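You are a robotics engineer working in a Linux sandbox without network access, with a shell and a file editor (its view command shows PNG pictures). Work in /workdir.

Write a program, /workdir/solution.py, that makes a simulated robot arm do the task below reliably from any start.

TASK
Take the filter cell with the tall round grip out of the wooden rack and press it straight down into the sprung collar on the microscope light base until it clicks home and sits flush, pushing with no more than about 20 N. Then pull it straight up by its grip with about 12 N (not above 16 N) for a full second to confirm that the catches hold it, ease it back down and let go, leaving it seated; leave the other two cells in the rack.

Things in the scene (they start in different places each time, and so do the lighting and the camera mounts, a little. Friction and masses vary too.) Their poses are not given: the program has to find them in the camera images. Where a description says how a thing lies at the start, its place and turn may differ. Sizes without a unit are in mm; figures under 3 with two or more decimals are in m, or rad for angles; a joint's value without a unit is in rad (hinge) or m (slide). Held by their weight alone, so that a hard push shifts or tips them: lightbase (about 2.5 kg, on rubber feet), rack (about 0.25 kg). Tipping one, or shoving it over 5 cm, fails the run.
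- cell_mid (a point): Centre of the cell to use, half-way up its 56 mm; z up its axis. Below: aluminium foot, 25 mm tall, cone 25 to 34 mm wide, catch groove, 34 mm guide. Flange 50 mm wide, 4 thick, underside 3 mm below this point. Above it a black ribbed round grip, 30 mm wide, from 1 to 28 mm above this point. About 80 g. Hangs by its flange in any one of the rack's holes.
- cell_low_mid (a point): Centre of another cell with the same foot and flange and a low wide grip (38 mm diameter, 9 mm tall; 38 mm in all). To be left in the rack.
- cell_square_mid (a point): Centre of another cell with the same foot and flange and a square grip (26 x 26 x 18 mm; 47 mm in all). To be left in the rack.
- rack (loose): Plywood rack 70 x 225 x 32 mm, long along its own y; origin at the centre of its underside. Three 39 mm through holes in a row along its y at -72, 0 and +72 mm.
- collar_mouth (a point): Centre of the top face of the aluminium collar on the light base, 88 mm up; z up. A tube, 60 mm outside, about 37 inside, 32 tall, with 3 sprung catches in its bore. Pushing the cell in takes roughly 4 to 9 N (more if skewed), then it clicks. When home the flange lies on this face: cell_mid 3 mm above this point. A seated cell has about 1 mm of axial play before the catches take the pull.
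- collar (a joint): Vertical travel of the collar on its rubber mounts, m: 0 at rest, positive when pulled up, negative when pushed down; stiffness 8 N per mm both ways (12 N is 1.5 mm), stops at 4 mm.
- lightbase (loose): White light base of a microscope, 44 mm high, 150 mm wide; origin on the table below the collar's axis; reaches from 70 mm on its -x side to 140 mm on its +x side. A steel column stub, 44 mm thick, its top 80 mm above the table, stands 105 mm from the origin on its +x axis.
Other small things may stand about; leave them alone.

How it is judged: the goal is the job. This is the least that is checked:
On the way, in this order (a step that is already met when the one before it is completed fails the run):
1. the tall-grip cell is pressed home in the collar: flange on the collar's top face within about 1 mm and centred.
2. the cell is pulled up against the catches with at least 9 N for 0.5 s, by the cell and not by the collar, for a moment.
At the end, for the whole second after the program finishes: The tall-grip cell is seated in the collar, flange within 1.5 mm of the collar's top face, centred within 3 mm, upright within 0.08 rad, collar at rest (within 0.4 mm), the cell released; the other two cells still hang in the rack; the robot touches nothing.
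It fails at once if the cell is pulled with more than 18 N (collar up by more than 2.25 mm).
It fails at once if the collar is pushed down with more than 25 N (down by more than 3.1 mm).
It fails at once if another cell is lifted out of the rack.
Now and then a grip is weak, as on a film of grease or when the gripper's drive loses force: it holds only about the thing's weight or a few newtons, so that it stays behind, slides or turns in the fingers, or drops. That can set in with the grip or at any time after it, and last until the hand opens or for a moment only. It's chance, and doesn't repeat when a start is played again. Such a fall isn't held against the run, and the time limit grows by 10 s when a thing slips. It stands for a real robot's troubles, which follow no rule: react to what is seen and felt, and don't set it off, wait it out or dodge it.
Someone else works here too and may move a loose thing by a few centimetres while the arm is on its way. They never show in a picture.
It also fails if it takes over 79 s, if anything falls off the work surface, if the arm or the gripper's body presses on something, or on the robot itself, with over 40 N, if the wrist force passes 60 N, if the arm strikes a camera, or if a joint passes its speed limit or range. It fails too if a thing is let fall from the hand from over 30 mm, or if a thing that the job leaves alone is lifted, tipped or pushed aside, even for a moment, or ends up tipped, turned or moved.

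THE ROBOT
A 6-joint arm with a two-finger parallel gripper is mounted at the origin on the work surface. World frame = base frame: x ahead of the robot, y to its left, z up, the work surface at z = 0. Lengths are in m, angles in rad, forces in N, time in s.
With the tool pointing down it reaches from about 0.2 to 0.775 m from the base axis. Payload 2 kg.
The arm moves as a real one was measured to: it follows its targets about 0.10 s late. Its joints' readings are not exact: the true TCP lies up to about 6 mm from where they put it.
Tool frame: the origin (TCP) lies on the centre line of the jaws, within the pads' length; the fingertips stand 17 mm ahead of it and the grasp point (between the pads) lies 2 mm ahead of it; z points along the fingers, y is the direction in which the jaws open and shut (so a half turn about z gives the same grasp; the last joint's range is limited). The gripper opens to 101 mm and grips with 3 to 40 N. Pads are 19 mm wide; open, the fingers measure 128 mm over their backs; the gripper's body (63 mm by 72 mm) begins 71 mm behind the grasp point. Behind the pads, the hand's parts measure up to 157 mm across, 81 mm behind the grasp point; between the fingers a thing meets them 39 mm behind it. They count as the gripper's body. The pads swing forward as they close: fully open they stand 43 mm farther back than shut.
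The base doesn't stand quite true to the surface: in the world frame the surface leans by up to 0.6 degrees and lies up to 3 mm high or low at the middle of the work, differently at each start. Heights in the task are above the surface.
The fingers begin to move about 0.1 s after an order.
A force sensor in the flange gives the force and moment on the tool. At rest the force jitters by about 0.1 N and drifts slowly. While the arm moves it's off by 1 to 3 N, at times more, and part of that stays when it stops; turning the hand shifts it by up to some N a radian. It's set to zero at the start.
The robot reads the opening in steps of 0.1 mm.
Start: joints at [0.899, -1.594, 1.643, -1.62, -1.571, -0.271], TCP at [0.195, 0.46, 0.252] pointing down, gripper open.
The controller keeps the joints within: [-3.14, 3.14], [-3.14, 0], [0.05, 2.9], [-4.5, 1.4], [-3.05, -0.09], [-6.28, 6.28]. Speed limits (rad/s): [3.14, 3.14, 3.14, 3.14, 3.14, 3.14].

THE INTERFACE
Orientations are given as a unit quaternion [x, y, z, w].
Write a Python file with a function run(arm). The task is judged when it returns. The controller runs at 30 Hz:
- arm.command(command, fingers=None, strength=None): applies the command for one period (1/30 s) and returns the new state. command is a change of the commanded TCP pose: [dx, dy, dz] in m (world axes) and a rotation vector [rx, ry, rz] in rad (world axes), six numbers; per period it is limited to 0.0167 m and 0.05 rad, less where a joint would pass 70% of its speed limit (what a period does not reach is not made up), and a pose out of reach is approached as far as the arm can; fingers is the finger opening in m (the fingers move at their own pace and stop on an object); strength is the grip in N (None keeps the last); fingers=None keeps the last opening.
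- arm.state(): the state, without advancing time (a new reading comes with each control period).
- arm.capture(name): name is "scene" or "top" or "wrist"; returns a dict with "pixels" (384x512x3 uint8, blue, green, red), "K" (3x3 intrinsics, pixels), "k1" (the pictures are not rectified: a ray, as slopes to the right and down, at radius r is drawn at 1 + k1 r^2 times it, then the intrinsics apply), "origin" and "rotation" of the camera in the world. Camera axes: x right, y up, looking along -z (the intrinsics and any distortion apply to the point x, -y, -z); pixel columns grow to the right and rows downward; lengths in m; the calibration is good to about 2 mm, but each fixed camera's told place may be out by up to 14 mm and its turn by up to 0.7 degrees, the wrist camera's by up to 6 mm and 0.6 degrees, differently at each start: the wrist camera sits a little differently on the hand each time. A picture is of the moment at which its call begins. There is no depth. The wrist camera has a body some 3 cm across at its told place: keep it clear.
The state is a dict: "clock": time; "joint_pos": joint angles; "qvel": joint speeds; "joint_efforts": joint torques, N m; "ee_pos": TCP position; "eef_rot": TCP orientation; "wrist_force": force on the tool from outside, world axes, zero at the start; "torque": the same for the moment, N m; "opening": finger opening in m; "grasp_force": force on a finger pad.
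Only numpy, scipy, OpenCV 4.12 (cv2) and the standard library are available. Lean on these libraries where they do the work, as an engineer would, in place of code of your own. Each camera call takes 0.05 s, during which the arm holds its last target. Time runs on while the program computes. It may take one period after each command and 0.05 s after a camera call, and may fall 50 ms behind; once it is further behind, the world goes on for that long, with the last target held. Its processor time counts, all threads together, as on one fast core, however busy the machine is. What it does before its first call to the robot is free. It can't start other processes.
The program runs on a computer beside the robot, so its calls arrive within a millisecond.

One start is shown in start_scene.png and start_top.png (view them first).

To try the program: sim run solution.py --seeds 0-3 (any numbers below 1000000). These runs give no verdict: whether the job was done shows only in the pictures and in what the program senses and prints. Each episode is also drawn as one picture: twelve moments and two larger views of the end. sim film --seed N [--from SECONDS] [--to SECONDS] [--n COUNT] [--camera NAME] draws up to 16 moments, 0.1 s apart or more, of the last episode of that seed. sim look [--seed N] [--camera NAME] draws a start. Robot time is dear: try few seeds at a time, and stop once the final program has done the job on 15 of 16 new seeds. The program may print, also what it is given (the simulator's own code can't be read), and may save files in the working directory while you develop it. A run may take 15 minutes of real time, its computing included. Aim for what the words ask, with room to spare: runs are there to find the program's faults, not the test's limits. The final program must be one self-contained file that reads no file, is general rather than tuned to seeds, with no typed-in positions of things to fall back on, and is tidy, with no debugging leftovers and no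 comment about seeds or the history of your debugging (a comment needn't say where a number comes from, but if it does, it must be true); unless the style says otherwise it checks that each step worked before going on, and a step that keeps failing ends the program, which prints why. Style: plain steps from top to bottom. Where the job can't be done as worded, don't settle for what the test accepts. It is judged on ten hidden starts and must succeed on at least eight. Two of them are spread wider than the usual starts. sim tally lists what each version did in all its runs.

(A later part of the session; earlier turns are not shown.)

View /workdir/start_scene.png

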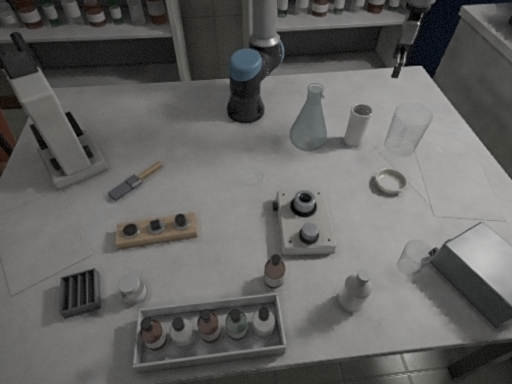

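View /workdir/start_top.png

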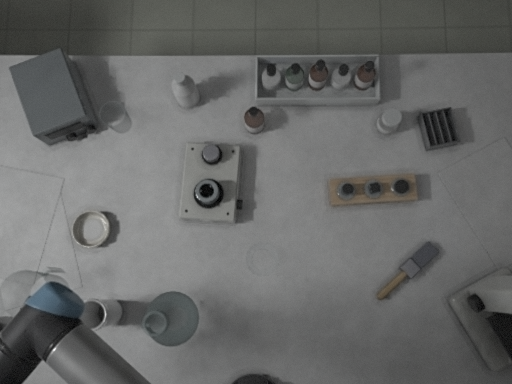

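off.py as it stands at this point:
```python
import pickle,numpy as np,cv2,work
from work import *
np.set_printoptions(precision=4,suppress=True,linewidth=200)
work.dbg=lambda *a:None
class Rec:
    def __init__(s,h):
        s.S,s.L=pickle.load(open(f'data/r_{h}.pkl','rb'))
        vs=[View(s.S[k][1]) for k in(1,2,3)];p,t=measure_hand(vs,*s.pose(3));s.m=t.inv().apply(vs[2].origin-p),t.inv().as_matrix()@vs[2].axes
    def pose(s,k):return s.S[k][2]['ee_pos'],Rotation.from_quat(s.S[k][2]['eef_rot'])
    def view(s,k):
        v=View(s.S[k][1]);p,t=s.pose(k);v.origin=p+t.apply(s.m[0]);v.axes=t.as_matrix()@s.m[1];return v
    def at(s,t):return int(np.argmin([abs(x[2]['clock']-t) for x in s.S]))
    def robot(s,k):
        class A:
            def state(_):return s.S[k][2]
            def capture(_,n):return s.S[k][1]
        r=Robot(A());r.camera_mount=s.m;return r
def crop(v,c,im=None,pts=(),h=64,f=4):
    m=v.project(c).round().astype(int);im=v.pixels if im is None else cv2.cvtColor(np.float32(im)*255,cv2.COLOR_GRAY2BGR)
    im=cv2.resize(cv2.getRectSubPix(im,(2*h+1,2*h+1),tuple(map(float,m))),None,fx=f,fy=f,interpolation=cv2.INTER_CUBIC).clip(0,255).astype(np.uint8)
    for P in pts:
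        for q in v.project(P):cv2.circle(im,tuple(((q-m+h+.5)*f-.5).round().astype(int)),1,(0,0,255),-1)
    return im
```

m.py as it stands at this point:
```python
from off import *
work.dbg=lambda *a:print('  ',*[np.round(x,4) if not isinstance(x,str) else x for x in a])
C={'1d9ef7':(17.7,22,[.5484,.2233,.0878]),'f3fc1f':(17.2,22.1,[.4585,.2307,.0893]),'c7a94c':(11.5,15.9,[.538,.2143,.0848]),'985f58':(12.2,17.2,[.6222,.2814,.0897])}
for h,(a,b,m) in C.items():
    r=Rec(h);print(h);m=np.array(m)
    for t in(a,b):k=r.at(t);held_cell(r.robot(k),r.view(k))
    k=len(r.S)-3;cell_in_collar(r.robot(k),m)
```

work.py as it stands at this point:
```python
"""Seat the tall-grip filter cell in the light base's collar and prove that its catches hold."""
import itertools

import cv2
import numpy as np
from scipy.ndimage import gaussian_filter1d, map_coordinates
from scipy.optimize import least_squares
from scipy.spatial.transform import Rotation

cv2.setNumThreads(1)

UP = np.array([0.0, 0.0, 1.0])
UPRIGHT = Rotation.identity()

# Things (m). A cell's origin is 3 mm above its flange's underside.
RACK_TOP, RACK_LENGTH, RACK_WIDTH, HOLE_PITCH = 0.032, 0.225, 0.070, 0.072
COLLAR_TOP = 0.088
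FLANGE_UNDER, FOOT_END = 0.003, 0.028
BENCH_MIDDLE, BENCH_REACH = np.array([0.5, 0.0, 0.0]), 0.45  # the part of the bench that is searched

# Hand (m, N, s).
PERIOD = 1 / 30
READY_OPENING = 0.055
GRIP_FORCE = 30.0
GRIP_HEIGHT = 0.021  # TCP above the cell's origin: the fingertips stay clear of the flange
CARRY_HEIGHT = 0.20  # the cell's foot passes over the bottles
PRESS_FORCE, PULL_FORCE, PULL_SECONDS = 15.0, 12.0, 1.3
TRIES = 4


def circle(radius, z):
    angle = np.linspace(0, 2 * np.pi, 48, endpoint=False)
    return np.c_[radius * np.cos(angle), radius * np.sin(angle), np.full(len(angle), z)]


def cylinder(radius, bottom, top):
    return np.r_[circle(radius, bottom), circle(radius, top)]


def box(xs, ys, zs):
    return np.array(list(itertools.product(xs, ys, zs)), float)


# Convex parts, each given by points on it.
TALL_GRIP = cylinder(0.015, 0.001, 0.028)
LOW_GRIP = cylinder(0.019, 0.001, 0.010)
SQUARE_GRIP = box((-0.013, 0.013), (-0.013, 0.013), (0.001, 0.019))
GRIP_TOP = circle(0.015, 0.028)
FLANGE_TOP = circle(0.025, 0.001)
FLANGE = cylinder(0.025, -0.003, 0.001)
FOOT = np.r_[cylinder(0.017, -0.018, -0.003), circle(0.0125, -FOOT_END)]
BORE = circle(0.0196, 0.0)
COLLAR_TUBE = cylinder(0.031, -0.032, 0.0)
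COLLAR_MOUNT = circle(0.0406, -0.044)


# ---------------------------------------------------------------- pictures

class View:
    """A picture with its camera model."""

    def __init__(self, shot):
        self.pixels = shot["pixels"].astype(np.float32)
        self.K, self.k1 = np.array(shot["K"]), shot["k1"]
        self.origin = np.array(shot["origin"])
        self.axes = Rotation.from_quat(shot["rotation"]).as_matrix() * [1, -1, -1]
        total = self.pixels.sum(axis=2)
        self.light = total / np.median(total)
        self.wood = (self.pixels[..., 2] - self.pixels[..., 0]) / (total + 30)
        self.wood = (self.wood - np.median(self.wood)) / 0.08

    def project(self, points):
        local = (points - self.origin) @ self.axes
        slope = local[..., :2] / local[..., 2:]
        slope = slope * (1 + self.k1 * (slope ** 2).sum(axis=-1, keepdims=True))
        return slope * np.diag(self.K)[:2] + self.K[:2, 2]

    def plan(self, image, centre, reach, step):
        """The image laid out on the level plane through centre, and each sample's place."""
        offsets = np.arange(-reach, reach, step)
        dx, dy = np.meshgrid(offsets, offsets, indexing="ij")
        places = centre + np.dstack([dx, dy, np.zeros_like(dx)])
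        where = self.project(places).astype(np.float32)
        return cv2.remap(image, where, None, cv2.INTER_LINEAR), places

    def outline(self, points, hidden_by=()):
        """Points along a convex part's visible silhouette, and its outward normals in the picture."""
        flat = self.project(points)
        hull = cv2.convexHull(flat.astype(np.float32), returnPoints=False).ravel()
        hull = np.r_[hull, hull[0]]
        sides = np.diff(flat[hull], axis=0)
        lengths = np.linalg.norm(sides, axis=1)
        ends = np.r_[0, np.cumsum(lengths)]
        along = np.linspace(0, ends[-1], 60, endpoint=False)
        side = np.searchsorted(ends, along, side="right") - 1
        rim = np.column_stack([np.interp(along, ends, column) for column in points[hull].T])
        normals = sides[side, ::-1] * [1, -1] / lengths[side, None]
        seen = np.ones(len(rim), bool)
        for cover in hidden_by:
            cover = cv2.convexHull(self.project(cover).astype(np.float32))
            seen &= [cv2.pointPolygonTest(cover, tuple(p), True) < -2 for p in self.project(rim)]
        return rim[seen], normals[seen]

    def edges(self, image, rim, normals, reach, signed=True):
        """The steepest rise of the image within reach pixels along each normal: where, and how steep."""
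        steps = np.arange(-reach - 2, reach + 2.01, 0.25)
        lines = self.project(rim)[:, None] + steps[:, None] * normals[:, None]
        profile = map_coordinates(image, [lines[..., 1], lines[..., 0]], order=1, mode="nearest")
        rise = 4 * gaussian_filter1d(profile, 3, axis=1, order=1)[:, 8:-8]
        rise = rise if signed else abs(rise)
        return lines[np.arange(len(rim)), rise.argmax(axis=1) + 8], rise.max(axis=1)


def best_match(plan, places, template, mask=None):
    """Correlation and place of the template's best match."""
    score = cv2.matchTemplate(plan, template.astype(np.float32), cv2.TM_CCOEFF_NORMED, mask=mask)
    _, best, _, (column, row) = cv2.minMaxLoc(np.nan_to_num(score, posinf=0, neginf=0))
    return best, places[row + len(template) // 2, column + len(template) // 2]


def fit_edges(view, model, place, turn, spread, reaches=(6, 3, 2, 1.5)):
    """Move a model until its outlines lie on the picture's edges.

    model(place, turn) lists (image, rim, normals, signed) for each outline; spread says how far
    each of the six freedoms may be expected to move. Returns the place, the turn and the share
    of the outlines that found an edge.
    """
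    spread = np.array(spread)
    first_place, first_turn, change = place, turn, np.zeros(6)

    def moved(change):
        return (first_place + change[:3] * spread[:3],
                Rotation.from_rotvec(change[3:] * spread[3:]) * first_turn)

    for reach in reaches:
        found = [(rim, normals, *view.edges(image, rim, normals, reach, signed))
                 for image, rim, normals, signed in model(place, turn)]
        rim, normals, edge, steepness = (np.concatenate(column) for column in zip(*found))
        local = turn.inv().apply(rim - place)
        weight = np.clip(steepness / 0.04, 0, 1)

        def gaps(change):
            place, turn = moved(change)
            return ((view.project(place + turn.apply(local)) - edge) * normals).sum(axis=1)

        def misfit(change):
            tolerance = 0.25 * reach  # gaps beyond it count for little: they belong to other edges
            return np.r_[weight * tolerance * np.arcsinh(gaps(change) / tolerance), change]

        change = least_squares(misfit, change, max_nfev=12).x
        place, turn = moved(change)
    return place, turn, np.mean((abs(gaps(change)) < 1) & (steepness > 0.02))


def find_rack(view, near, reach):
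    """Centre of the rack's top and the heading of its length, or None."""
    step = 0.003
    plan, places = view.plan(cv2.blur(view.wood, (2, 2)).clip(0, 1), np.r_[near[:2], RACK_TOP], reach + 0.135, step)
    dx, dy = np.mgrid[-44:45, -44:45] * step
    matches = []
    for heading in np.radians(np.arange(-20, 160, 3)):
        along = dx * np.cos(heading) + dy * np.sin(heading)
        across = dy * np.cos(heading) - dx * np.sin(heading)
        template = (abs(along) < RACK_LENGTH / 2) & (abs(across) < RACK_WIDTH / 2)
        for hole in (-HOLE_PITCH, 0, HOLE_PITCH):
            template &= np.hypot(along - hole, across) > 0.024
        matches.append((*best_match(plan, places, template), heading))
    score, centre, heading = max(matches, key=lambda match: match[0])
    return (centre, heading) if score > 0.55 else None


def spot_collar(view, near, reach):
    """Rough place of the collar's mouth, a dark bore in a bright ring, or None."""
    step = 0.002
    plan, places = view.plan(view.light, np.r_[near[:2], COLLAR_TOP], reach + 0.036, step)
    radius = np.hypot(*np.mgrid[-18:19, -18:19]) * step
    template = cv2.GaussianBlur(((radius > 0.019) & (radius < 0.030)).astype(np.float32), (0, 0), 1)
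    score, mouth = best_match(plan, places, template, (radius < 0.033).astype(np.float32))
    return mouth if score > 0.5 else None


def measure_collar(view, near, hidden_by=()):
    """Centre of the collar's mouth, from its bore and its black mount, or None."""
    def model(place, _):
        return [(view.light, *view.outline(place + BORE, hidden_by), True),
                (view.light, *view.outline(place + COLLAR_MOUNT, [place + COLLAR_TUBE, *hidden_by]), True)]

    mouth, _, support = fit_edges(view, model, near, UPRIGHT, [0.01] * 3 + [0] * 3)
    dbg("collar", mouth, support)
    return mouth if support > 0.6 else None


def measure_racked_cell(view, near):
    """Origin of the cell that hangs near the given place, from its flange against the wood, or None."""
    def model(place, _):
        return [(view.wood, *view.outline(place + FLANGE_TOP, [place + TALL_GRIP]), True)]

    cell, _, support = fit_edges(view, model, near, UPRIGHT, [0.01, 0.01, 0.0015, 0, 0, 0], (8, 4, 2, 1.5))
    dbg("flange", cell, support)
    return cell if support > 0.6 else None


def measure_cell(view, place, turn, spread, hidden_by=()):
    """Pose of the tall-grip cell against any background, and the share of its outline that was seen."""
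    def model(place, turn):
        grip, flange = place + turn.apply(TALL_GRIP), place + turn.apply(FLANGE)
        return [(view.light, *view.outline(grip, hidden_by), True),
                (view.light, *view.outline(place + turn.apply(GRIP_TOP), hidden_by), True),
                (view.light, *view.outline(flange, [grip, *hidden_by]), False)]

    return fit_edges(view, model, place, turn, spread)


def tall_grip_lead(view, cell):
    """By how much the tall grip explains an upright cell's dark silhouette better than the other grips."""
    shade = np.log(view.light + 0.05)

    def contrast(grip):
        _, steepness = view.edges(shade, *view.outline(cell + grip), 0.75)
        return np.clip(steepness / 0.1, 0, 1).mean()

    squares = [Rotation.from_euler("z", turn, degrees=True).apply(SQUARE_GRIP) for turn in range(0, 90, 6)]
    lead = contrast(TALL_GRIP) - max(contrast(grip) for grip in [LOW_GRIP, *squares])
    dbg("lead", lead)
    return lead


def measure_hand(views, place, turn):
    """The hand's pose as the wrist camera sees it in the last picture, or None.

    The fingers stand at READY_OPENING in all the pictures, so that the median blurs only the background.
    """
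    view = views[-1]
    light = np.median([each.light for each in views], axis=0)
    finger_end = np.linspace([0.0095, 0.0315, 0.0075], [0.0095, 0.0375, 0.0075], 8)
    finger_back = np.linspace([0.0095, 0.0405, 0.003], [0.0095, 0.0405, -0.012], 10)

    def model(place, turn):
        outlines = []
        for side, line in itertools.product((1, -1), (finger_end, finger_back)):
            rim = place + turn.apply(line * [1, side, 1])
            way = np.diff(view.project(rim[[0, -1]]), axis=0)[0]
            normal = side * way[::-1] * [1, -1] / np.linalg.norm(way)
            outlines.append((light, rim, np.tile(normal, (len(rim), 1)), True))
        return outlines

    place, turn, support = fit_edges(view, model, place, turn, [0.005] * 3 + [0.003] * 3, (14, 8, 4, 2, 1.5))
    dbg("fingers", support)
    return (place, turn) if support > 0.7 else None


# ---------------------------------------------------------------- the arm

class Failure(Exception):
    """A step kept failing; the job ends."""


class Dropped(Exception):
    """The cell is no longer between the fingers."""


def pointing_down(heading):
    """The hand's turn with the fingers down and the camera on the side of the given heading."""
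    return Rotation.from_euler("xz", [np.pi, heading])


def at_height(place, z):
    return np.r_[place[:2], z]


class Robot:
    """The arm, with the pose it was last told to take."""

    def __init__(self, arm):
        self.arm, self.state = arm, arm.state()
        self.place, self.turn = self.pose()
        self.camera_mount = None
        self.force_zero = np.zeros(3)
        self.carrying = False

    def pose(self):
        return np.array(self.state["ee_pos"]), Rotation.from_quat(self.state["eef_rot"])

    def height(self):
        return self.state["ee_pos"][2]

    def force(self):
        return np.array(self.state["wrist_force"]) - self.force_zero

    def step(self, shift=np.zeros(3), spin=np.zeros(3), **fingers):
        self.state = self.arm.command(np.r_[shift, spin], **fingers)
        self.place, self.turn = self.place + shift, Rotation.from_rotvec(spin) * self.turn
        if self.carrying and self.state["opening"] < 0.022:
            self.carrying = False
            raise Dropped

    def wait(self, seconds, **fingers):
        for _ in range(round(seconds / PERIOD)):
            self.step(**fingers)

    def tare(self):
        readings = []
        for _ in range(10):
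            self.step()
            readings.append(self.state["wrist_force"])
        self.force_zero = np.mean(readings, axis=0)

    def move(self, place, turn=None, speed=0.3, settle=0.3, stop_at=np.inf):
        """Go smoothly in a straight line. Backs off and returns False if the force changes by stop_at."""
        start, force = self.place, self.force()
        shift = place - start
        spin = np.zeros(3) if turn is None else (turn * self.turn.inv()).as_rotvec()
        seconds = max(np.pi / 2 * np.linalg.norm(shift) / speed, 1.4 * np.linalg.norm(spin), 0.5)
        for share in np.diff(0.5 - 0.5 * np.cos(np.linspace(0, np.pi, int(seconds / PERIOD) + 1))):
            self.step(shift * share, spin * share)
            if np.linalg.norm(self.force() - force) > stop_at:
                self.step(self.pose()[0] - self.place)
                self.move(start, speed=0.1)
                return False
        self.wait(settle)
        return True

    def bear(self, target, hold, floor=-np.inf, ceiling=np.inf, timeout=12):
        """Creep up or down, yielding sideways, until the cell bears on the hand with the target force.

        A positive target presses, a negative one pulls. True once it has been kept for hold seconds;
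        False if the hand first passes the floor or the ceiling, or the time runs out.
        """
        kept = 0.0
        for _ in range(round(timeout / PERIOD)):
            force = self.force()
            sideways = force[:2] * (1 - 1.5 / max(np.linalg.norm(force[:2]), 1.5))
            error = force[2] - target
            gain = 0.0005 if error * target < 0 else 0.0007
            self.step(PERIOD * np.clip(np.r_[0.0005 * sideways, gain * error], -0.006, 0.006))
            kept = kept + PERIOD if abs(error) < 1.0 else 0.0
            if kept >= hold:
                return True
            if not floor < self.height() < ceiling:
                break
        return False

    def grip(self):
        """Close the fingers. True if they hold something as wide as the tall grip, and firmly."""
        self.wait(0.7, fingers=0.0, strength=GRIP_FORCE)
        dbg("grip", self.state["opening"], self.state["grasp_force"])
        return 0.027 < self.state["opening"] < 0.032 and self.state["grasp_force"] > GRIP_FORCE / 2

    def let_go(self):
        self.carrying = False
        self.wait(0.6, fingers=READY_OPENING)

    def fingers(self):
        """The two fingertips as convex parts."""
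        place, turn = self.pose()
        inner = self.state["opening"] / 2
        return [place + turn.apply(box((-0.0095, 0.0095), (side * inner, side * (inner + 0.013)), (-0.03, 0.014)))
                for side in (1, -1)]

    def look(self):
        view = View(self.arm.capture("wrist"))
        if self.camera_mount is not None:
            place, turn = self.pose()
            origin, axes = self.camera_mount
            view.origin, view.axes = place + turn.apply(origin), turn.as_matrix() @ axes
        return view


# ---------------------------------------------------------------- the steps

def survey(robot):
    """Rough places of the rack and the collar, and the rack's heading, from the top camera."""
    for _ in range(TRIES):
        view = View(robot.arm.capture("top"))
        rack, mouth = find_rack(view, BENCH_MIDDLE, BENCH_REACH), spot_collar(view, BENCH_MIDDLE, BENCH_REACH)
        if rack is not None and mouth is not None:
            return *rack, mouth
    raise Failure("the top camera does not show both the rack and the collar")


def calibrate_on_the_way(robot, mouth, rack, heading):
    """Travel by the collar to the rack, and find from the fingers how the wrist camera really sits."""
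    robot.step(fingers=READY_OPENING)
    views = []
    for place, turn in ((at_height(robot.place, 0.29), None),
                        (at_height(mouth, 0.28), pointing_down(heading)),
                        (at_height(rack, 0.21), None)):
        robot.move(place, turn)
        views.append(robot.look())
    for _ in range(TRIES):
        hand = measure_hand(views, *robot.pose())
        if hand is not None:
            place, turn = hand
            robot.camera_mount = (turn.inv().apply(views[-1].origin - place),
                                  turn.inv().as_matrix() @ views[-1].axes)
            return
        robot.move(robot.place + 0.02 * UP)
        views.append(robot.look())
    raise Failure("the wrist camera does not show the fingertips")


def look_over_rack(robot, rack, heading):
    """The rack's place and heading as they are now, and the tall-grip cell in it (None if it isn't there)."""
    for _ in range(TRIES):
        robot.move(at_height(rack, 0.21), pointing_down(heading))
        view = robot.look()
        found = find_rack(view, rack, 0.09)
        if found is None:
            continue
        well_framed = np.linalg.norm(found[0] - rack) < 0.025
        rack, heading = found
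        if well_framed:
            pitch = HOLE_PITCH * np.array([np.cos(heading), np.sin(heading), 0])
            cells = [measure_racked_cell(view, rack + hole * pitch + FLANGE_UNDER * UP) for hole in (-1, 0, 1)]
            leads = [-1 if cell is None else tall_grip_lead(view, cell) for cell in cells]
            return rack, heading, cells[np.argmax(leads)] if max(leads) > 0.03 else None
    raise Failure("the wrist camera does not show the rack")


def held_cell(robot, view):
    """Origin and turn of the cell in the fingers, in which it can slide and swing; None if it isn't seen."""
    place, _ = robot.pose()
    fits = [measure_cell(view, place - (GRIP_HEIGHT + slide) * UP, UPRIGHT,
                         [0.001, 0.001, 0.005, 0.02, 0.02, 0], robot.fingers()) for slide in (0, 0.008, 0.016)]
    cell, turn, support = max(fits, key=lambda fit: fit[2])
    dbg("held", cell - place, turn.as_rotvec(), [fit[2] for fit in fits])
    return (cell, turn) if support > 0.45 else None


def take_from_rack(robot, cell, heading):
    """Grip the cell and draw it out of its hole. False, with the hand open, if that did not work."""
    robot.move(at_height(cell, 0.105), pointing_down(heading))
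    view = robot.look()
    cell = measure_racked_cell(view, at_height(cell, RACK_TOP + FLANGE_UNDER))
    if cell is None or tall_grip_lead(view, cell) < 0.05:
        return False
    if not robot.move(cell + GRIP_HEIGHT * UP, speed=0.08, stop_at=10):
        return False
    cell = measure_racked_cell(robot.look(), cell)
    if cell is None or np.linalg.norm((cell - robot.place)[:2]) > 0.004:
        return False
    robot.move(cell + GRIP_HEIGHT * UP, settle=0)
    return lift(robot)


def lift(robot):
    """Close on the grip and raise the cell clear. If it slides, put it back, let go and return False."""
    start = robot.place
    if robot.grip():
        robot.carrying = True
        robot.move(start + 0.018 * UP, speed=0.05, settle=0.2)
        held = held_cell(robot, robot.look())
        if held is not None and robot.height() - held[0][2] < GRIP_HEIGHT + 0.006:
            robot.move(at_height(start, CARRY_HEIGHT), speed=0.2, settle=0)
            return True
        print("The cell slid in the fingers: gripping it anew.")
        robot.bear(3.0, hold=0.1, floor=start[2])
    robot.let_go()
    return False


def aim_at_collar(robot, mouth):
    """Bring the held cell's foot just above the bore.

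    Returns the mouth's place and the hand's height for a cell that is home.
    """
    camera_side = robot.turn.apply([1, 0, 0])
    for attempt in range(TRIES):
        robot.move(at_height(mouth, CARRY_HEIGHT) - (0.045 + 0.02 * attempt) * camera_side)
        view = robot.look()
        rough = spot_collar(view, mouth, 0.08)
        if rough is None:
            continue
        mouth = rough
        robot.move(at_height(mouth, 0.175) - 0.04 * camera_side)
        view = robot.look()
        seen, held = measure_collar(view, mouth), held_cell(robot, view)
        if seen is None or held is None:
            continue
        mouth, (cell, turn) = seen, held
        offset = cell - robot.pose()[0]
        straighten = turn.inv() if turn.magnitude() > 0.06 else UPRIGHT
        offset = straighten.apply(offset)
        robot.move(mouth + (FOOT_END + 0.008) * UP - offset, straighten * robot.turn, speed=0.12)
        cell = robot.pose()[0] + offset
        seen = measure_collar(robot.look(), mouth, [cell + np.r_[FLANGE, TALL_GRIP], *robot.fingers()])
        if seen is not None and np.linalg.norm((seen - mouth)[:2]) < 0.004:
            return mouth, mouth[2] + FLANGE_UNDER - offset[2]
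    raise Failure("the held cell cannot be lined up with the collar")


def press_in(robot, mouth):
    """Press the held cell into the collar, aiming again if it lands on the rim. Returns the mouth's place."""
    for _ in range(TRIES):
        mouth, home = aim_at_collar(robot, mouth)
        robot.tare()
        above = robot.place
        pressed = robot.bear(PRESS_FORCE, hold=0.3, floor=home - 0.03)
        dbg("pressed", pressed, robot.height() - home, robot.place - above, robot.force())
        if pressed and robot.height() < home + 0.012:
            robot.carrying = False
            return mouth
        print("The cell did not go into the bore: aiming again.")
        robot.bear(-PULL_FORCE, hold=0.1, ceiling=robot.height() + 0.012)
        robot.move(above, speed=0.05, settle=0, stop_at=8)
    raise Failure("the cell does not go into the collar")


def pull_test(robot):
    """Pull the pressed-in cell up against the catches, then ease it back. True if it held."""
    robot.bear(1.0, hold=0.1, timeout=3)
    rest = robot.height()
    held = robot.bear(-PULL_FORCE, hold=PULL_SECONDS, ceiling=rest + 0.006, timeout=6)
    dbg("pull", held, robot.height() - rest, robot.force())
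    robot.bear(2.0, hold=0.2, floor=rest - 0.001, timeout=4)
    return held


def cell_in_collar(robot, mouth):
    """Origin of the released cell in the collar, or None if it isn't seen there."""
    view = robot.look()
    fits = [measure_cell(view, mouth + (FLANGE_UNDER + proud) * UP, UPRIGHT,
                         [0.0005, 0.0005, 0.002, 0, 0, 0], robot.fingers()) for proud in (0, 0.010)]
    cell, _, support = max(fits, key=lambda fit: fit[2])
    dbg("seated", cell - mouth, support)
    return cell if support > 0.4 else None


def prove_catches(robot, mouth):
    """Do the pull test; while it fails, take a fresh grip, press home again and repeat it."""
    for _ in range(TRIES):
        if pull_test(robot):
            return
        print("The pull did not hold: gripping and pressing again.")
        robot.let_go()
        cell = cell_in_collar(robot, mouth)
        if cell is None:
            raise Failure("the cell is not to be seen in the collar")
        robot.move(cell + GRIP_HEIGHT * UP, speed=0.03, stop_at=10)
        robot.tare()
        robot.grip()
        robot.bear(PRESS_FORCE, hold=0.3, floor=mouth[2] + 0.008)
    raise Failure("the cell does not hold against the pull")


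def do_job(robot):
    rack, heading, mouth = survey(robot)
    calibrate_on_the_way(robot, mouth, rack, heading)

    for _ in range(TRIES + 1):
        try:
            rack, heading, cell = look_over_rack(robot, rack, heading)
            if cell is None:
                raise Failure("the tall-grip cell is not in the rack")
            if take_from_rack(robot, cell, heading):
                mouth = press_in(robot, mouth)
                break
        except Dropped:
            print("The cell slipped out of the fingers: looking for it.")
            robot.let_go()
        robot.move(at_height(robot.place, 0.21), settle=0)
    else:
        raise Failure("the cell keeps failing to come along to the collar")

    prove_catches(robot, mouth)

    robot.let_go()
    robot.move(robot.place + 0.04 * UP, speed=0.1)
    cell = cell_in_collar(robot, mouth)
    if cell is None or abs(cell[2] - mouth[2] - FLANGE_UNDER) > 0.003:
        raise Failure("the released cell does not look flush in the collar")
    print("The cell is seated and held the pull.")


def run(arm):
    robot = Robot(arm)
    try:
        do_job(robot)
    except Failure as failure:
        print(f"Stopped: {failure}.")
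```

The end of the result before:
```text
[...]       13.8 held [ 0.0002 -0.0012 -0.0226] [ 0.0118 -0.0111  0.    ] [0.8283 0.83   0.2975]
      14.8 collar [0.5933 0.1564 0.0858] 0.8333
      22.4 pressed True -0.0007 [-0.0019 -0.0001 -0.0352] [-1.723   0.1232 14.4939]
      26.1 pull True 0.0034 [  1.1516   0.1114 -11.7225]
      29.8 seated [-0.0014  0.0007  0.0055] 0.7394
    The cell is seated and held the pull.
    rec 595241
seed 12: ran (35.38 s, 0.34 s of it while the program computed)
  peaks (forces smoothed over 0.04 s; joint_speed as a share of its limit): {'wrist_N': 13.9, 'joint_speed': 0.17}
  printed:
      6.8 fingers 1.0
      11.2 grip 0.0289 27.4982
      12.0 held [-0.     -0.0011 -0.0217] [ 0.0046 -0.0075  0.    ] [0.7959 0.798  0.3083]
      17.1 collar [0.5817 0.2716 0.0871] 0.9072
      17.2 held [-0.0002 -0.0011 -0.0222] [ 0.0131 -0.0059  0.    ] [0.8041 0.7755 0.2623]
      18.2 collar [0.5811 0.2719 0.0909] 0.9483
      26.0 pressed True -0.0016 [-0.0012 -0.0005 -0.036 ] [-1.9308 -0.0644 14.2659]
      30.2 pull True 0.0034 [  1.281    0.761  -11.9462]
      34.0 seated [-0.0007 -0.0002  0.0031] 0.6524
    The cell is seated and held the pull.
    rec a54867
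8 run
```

```bash
cd /workdir; cat > m.py <<'E'
from off import *
work.dbg=lambda *a:print('  ',*[np.round(x,4) if not isinstance(x,str) else x for x in a])
r=Rec('9f7c62');v=r.view(4);c,h=find_rack(v,r.pose(4)[0],.09);I=[];J=[]
for k in(-1,0,1):
    p=measure_racked_cell(v,c+[k*.072*np.cos(h),k*.072*np.sin(h),.003]);tall_grip_lead(v,p)
    I.append(crop(v,p,h=40,f=6));J.append(crop(v,p,pts=[v.outline(p+TALL_GRIP)[0],v.outline(p+FLANGE_TOP)[0]],h=40,f=6))
cv2.imwrite('pics/w.png',np.vstack([np.hstack(I),np.hstack(J)]))
E
python3 m.py
```

View /workdir/pics/w.png

```text
   fingers 1.0
   flange [ 0.5697 -0.1315  0.0342] 0.7907
   lead -0.2926
   flange [ 0.5599 -0.0591  0.0341] 0.6042
   lead -0.2375
   flange [0.5495 0.0142 0.0337] 0.5333
Traceback (most recent call last):
  File "/workdir/m.py", line 5, in <module>
    p=measure_racked_cell(v,c+[k*.072*np.cos(h),k*.072*np.sin(h),.003]);tall_grip_lead(v,p)
                                                                        ~~~~~~~~~~~~~~^^^^^
  File "/workdir/work.py", line 223, in tall_grip_lead
    lead = contrast(TALL_GRIP) - max(contrast(grip) for grip in [LOW_GRIP, *squares])
           ~~~~~~~~^^^^^^^^^^^
  File "/workdir/work.py", line 219, in contrast
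    _, steepness = view.edges(shade, *view.outline(cell + grip), 0.75)
                                                   ~~~~~^~~~~~
TypeError: unsupported operand type(s) for +: 'NoneType' and 'float'
```

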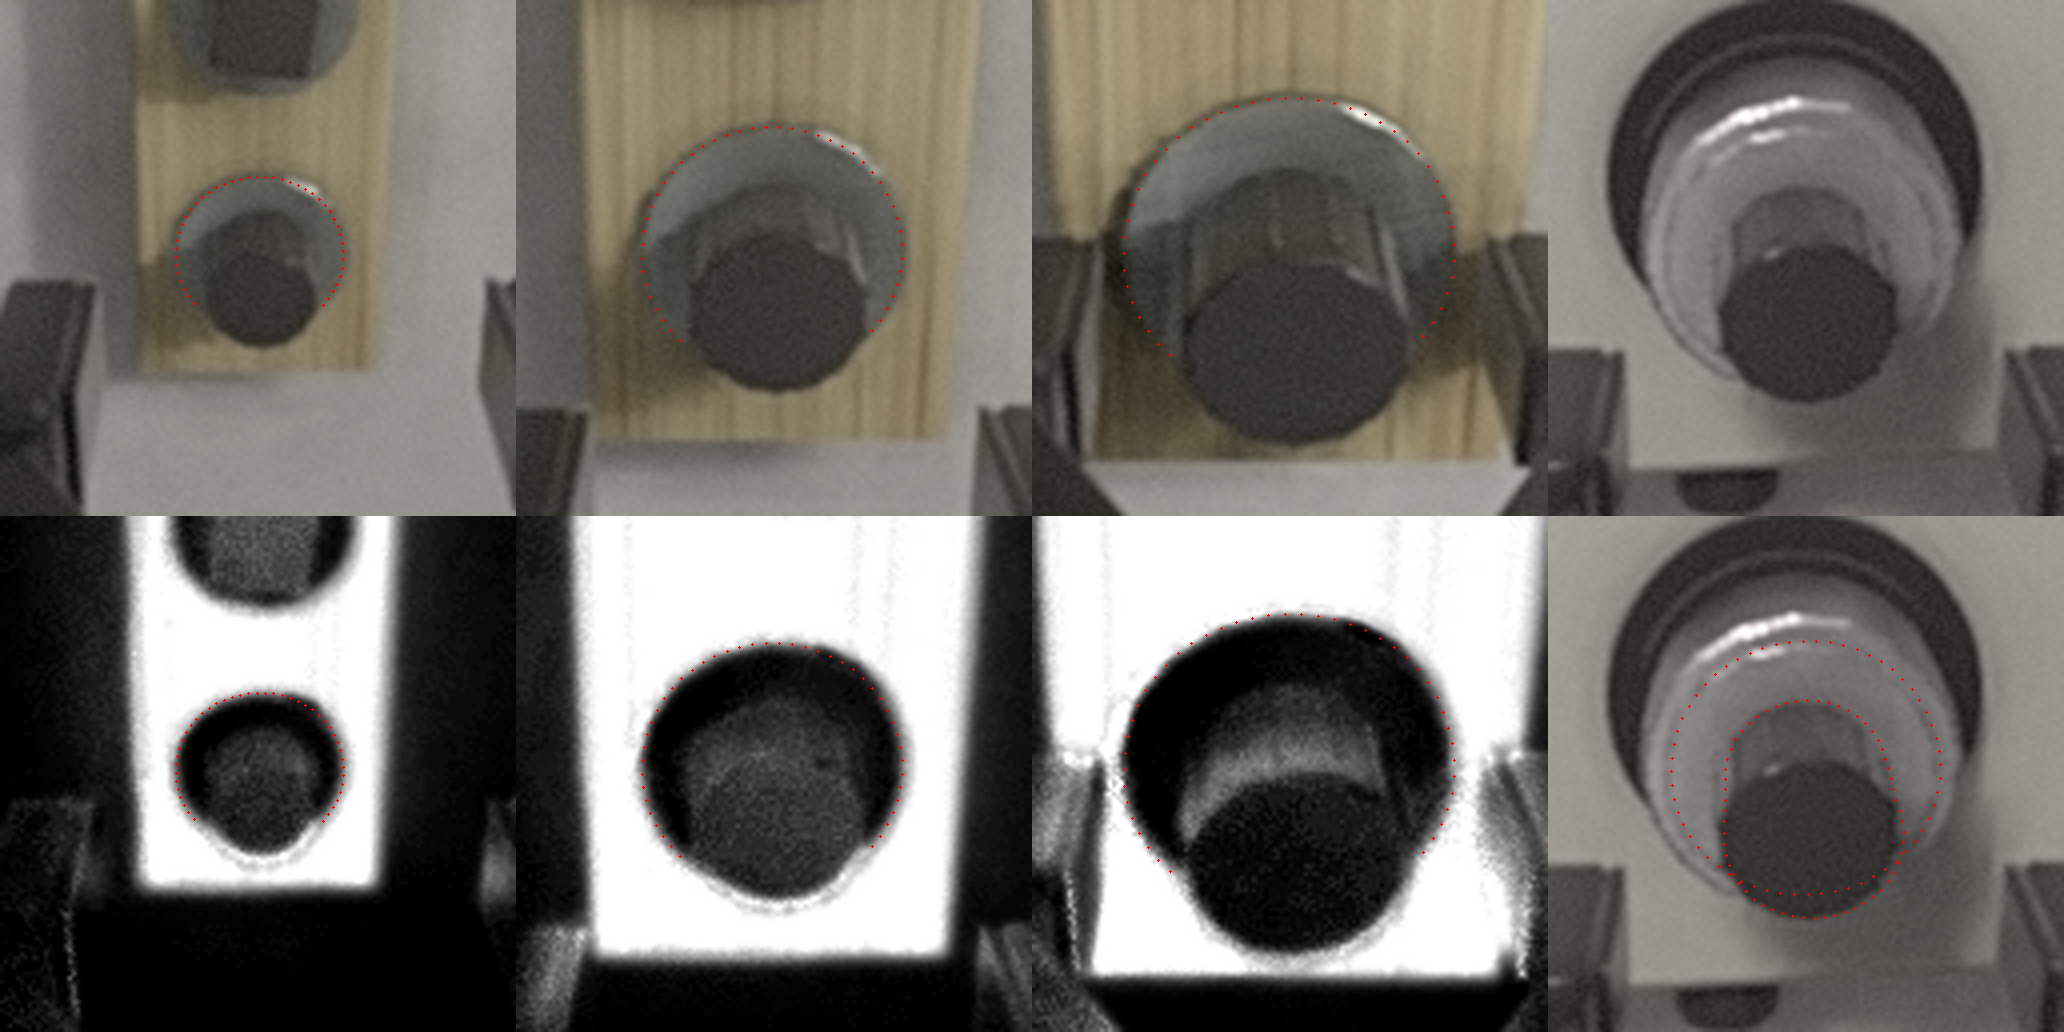

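```bash
cd /workdir; cat > m.py <<'E'
from off import *
r=Rec('9f7c62');v=r.view(4);I=[];J=[]
for p in np.array([[.5697,-.1315,.0342],[.5599,-.0591,.0341],[.5495,.0142,.0337]]):
    P=[v.outline(p+TALL_GRIP)[0],v.outline(p+FLANGE_TOP)[0]]
    I.append(crop(v,p,pts=P,h=40,f=6));J.append(crop(v,p,v.wood*.6+.2,pts=P,h=40,f=6))
cv2.imwrite('pics/w.png',np.vstack([np.hstack(I),np.hstack(J)]))
E
python3 m.py
```

View /workdir/pics/w.png

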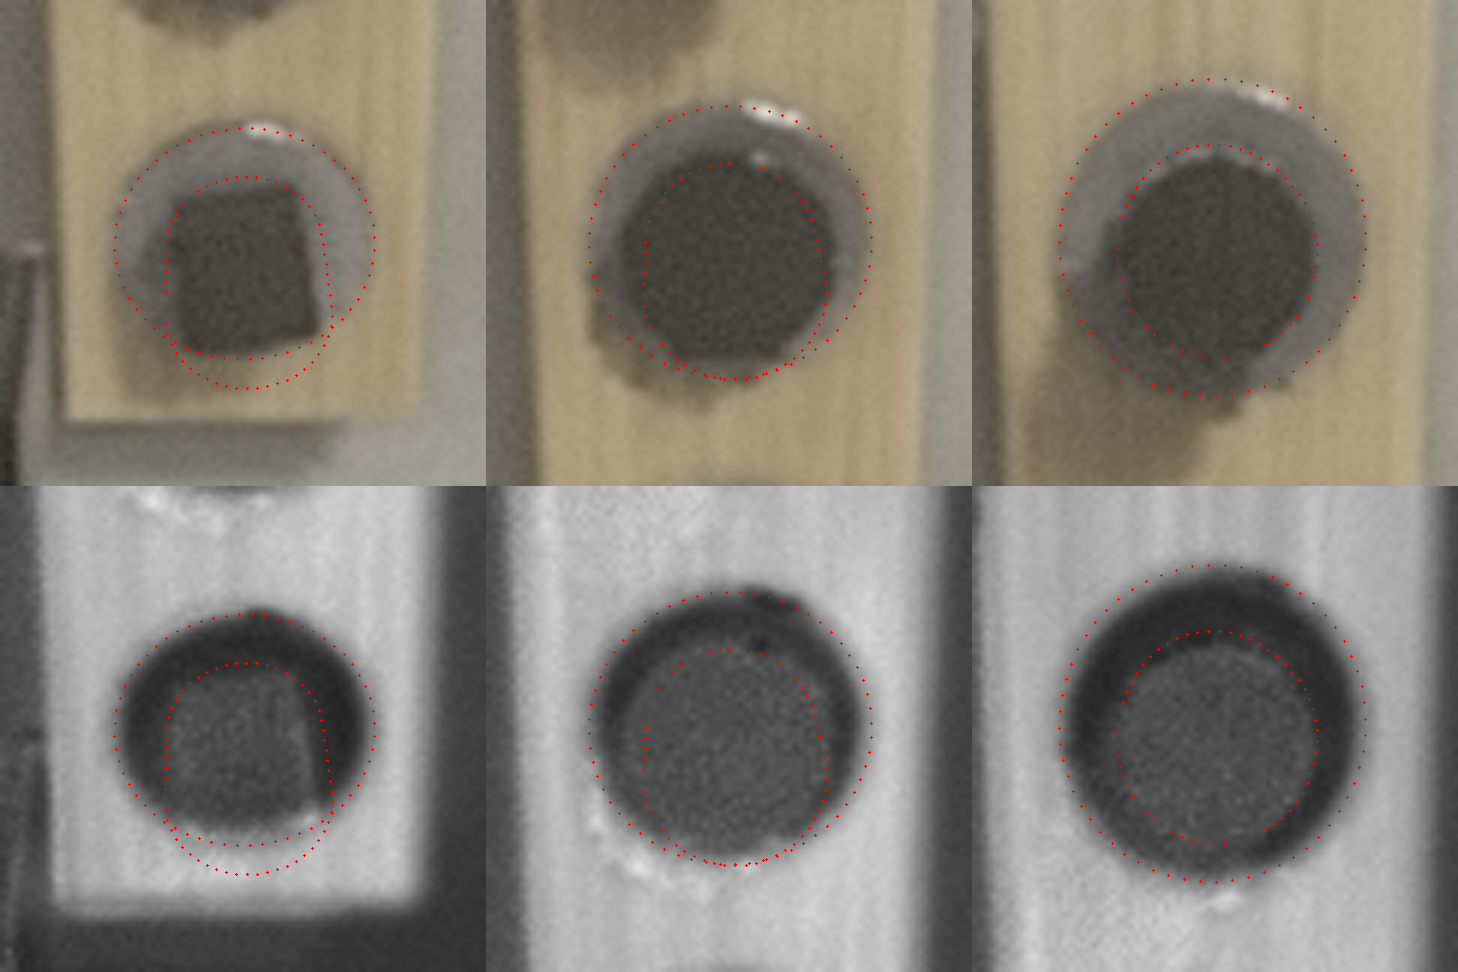

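```bash
cd /workdir; cat > m.py <<'E'
from off import *
import glob
np.set_printoptions(precision=1)
def lin(v,g):
    l=(v.pixels/np.median(v.pixels,axis=(0,1)))**g
    return (l[...,2]-l[...,0])*3/g
for f in sorted(glob.glob('data/r_*.pkl')):
    h=f[7:13];r=Rec(h);v=r.view(4);c,hd=find_rack(v,r.pose(4)[0],.09)
    def fit(v,p,im,sz,part=FLANGE_TOP): return fit_edges(v,lambda p,_:[(im,*v.outline(p+part,[p+TALL_GRIP]),True)],p,UPRIGHT,[.01,.01,sz,0,0,0],(8,4,2,1.5))
    cs=[fit(v,c+[k*.072*np.cos(hd),k*.072*np.sin(hd),.003],lin(v,2.2),.0015) for k in(-1,0,1)]
    ld=[tall_grip_lead(v,x[0]) for x in cs];p0=cs[np.argmax(ld)][0];o=[h,np.array(ld)*100,np.array([x[2] for x in cs])*100]
    for g,part in ((0,FLANGE_TOP),(2.2,FLANGE_TOP),(2.2,FLANGE)):
        o.append('|')
        for k in(4,5,6):
            if r.S[k][0]!='wrist':break
            v=r.view(k);p,_,s=fit(v,p0,lin(v,g) if g else v.wood,.01,part);o.append('%.1f(%d)'%(p[2]*1e3,s*100))
    print(*o)
E
python3 m.py
```

```text
03968c [-22.4 -38.5  22.7] [90.9 83.3 80. ] | 38.5(100) 37.7(100) 38.5(95) | 39.5(71) 39.2(88) 39.1(72) | 38.5(76) 39.5(81) 38.9(65)
1d9ef7 [ 22.1   1.4 -35.7] [81.8 84.8 83.3] | 27.4(84) 26.5(84) 31.8(80) | 42.5(90) 43.8(95) 40.7(86) | 39.6(88) 40.5(97) 38.8(84)
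4d3629 [ 20.3  -4.6 -50.6] [77.3 95.7 71.7] | 25.3(93) 34.2(90) 34.4(90) | 45.5(100) 40.9(93) 40.6(88) | 43.0(100) 40.1(100) 39.3(90)
4e34fd [ 19.8 -18.9 -59.1] [97.7 98.  86.7] | 34.1(95) 35.9(93) 36.3(95) | 32.6(95) 33.6(95) 35.6(93) | 32.8(93) 32.0(97) 34.6(86)
575225 [-12.2  21.4 -63.6] [47.7 59.2 63.3] | 42.2(97) 41.3(100) 41.8(95) | 45.8(55) 46.5(72) 49.8(67) | 47.3(68) 41.5(60) 50.9(61)
595241 [-19.3 -24.4  14. ] [90.9 85.4 75. ] | 27.9(91) 29.4(93) 30.6(93) | 39.4(76) 37.2(95) 35.8(77) | 41.2(80) 35.4(91) 34.8(81)
985f58 [-43.7  22.4 -21.4] [76.7 74.5 73.3] | 34.2(100) 36.1(97) 37.9(84) | 45.5(89) 42.6(93) 41.1(79) | 44.4(89) 41.8(88) 41.6(76)
9967d6 [ 22.1 -10.7  -9.4] [90.9 84.  80. ] | 24.9(95) 32.4(95) 33.6(100) | 42.7(100) 41.2(93) 39.1(81) | 39.4(97) 39.2(91) 38.1(81)
9f7c62 [-26.3  -8.5  18.1] [86.  89.6 86.7] | 21.6(81) | 40.7(90) | 40.6(91)
a54867 [ 28.3 -23.9 -16.1] [70.5 72.3 76.7] | 37.0(95) 38.9(97) 40.4(95) | 43.9(81) 41.8(88) 40.7(72) | 39.9(81) 41.4(82) 41.0(81)
c7a94c [ 18.8 -23.  -65.8] [75.  78.4 66.7] | 32.0(100) 32.8(100) 32.4(97) | 41.5(79) 37.1(64) 36.3(74) | 42.0(68) 35.1(77) 36.4(70)
efba54 [ 18.2 -13.8 -49.2] [86.4 87.5 75. ] | 26.5(97) 33.9(100) 35.2(100) | 44.5(100) 41.9(95) 41.1(79) | 41.3(100) 39.8(97) 39.6(86)
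f3fc1f [-30.7  27.1 -41.8] [81.8 83.3 95. ] | 30.5(91) 32.5(97) 33.9(90) | 36.4(83) 34.3(81) 36.9(75) | 33.9(80) 33.0(82) 41.7(56)
```

```bash
cd /workdir; python3 - <<'E'
s=open('work.py').read()
s=s.replace("self.wood = (self.wood - np.median(self.wood)) / 0.08","self.wood = 4 * (self.wood - np.median(self.wood))").replace(".clip(0, 1), np.r_[near",".clip(0, 0.3), np.r_[near")
s=s.replace("reaches=(6, 3, 2, 1.5)","reaches=(6, 3, 2, 2)").replace("(8, 4, 2, 1.5))","(8, 4, 2, 2))").replace("(14, 8, 4, 2, 1.5)","(14, 8, 4, 2, 2)").replace("abs(gaps(change)) < 1)","abs(gaps(change)) < 1.4)")
open('work.py','w').write(s)
E
cat > m.py <<'E'
from off import *
import glob
np.set_printoptions(precision=2)
LOG=[];work.dbg=lambda *a:LOG.append(a[-1])
for f in sorted(glob.glob('data/r_*.pkl')):
    h=f[7:13];r=Rec(h);v=r.view(4);c,hd=find_rack(v,r.pose(4)[0],.09);LOG.clear()
    for k in(-1,0,1,.5,2):measure_racked_cell(v,c+[k*.072*np.cos(hd),k*.072*np.sin(hd),.003])
    if r.S[5][0]=='wrist':
      for k in(5,6):
        for d in(0,.02):measure_racked_cell(r.view(k),at_height(r.pose(k)[0],.035)+d*np.array([np.cos(hd),np.sin(hd),0]))
    print(h,np.array(LOG))
E
python3 m.py
cat > drop.py <<'E'

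def _hook(s,k):
    st=s.a.state()
    if not hasattr(s,'n'):
        s.n=0;s.share=np.random.default_rng(int(s.shots[0][1]['pixels'].sum())).uniform(.05,1.5);s.t0=None
    if s.t0 is None and st['grasp_force']>10 and st['ee_pos'][2]>.19:s.t0=st['clock']+s.share
    if s.t0 and st['clock']>s.t0 and s.n<=5:
        s.n+=1
        if s.n==1:print('FORCED DROP',st['clock'],st['ee_pos'])
        return dict(fingers=.033) if s.n<=5 else dict(fingers=0.)
    return k
E
python3 - <<'E'
s=open('/workdir/work.py').read()
s=s.replace('''looking for it.")
            robot.let_go()
''','''looking for it.")
            robot.let_go();p=robot.place
            robot.move(at_height(p,.28));robot.look();robot.arm.capture('scene');robot.wait(.6);robot.look();return
''')
open('/workdir/dev.py','w').write(s+open('/workdir/drop.py').read()+open('/workdir/tail.py').read().replace('data/r_','data/r_d'))
E
sim run dev.py --seeds 20-25 | grep -v -E "flange|lead|drawn"
cat > m.py <<'E'
import glob,os,pickle,cv2,numpy as np
fs=sorted(glob.glob('data/r_d??????.pkl'));print(fs)
I=[]
for f in fs:
    S,L=pickle.load(open(f,'rb'));I+=[S[-3][1]['pixels'],S[-1][1]['pixels']]
cv2.imwrite('pics/w.png',np.vstack([np.hstack(I[i:i+4]) for i in range(0,12,4)]))
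E
python3 m.py
```

View /workdir/pics/w.png

```text
03968c [1.   1.   1.   0.03 0.12 1.   0.11 1.   0.16]
1d9ef7 [0.93 0.93 0.87 0.06 0.13 0.96 0.98 0.91 0.91]
4d3629 [0.95 0.98 1.   0.04 0.12 1.   0.84 1.   0.16]
4e34fd [1.   1.   1.   0.08 0.12 1.   0.13 0.98 0.09]
575225 [1.   0.98 0.97 0.13 0.12 0.89 0.22 0.82 0.14]
595241 [1.   1.   0.97 0.02 0.12 1.   0.09 1.   0.2 ]
985f58 [1.   1.   1.   0.03 0.13 1.   0.04 0.93 0.07]
9967d6 [1.   1.   1.   0.02 0.1  1.   0.11 1.   0.18]
9f7c62 [1.   0.92 0.8  0.   0.12]
a54867 [1.   1.   0.98 0.08 0.12 0.98 0.2  0.93 0.05]
c7a94c [1.   1.   1.   0.15 0.13 1.   1.   1.   0.14]
efba54 [1.   1.   1.   0.07 0.12 1.   0.24 1.   0.07]
f3fc1f [1.   1.   0.78 0.04 0.12 1.   0.09 0.95 0.11]
seed 20: ran (21.88 s, 0.28 s of it while the program computed)
  peaks (forces smoothed over 0.04 s; joint_speed as a share of its limit): {'wrist_N': 6.54, 'joint_speed': 0.37}; upsets: ['lightbase was moved 26 mm at 2.7 s']
  printed:
      5.5 fingers 1.0
      9.9 grip 0.0296 6.4408
      15.8 grip 0.0289 26.136
      16.5 held [ 0.0005 -0.0008 -0.0222] [ 0.0146 -0.0003  0.    ] [0.85 0.86 0.35]
    FORCED DROP 17.9667 [ 0.4449 -0.0196  0.1999]
    The cell slipped out of the fingers: looking for it.
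    rec 1973b8
seed 21: ran (16.68 s, 0.23 s of it while the program computed)
  peaks (forces smoothed over 0.04 s; joint_speed as a share of its limit): {'wrist_N': 4.81, 'joint_speed': 0.2}
  printed:
      6.3 fingers 1.0
      10.7 grip 0.0288 27.4584
      11.5 held [ 0.     -0.0004 -0.0208] [0.0026 0.007  0.    ] [0.8081 0.8367 0.3814]
    FORCED DROP 12.7667 [ 0.6025 -0.0831  0.1999]
    The cell slipped out of the fingers: looking for it.
    rec 4a98da
seed 22: ran (16.99 s, 0.31 s of it while the program computed)
  peaks (forces smoothed over 0.04 s; joint_speed as a share of its limit): {'wrist_N': 5.2, 'joint_speed': 0.35}
  printed:
      5.8 fingers 1.0
      10.2 grip 0.0289 26.8268
      11.0 held [ 0.0005 -0.0006 -0.022 ] [0.0141 0.0126 0.    ] [0.8144 0.8144 0.4034]
    FORCED DROP 13.075 [0.5782 0.1666 0.1999]
    The cell slipped out of the fingers: looking for it.
    rec 6b1d73
seed 23: ran (17.73 s, 0.23 s of it while the program computed)
  peaks (forces smoothed over 0.04 s; joint_speed as a share of its limit): {'wrist_N': 5.69, 'joint_speed': 0.26}; upsets: ['lightbase was moved 27 mm at 3.1 s']
  printed:
      6.4 fingers 1.0
      10.8 grip 0.0289 27.0116
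      11.6 held [ 0.0006 -0.0007 -0.0218] [0.0268 0.0084 0.    ] [0.8469 0.8229 0.3782]
    FORCED DROP 13.8 [0.6691 0.1687 0.1998]
    The cell slipped out of the fingers: looking for it.
    rec c69e3d
seed 24: ran (17.82 s, 0.32 s of it while the program computed)
  peaks (forces smoothed over 0.04 s; joint_speed as a share of its limit): {'wrist_N': 6.63, 'joint_speed': 0.25}; upsets: ['lightbase was moved 35 mm at 3.1 s']
  printed:
      6.6 fingers 1.0
      11.8 grip 0.0289 26.032
      12.6 held [-0.0005 -0.0011 -0.023 ] [0.0182 0.0109 0.    ] [0.8571 0.8673 0.3333]
    FORCED DROP 13.9 [ 0.432  -0.1998  0.1999]
    The cell slipped out of the fingers: looking for it.
    rec 0655a1
seed 25: ran (17.61 s, 0.23 s of it while the program computed)
  peaks (forces smoothed over 0.04 s; joint_speed as a share of its limit): {'wrist_N': 5.42, 'joint_speed': 0.32}
  printed:
      6.1 fingers 1.0
      10.5 grip 0.0288 26.7853
      11.3 held [ 0.     -0.0013 -0.0231] [ 0.0141 -0.0042  0.    ] [0.8526 0.8842 0.189 ]
    FORCED DROP 13.6917 [ 0.388  -0.0961  0.2   ]
    The cell slipped out of the fingers: looking for it.
    rec 003219
6 run
['data/r_d003219.pkl', 'data/r_d0655a1.pkl', 'data/r_d1973b8.pkl', 'data/r_d4a98da.pkl', 'data/r_d6b1d73.pkl', 'data/r_dc69e3d.pkl']
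```

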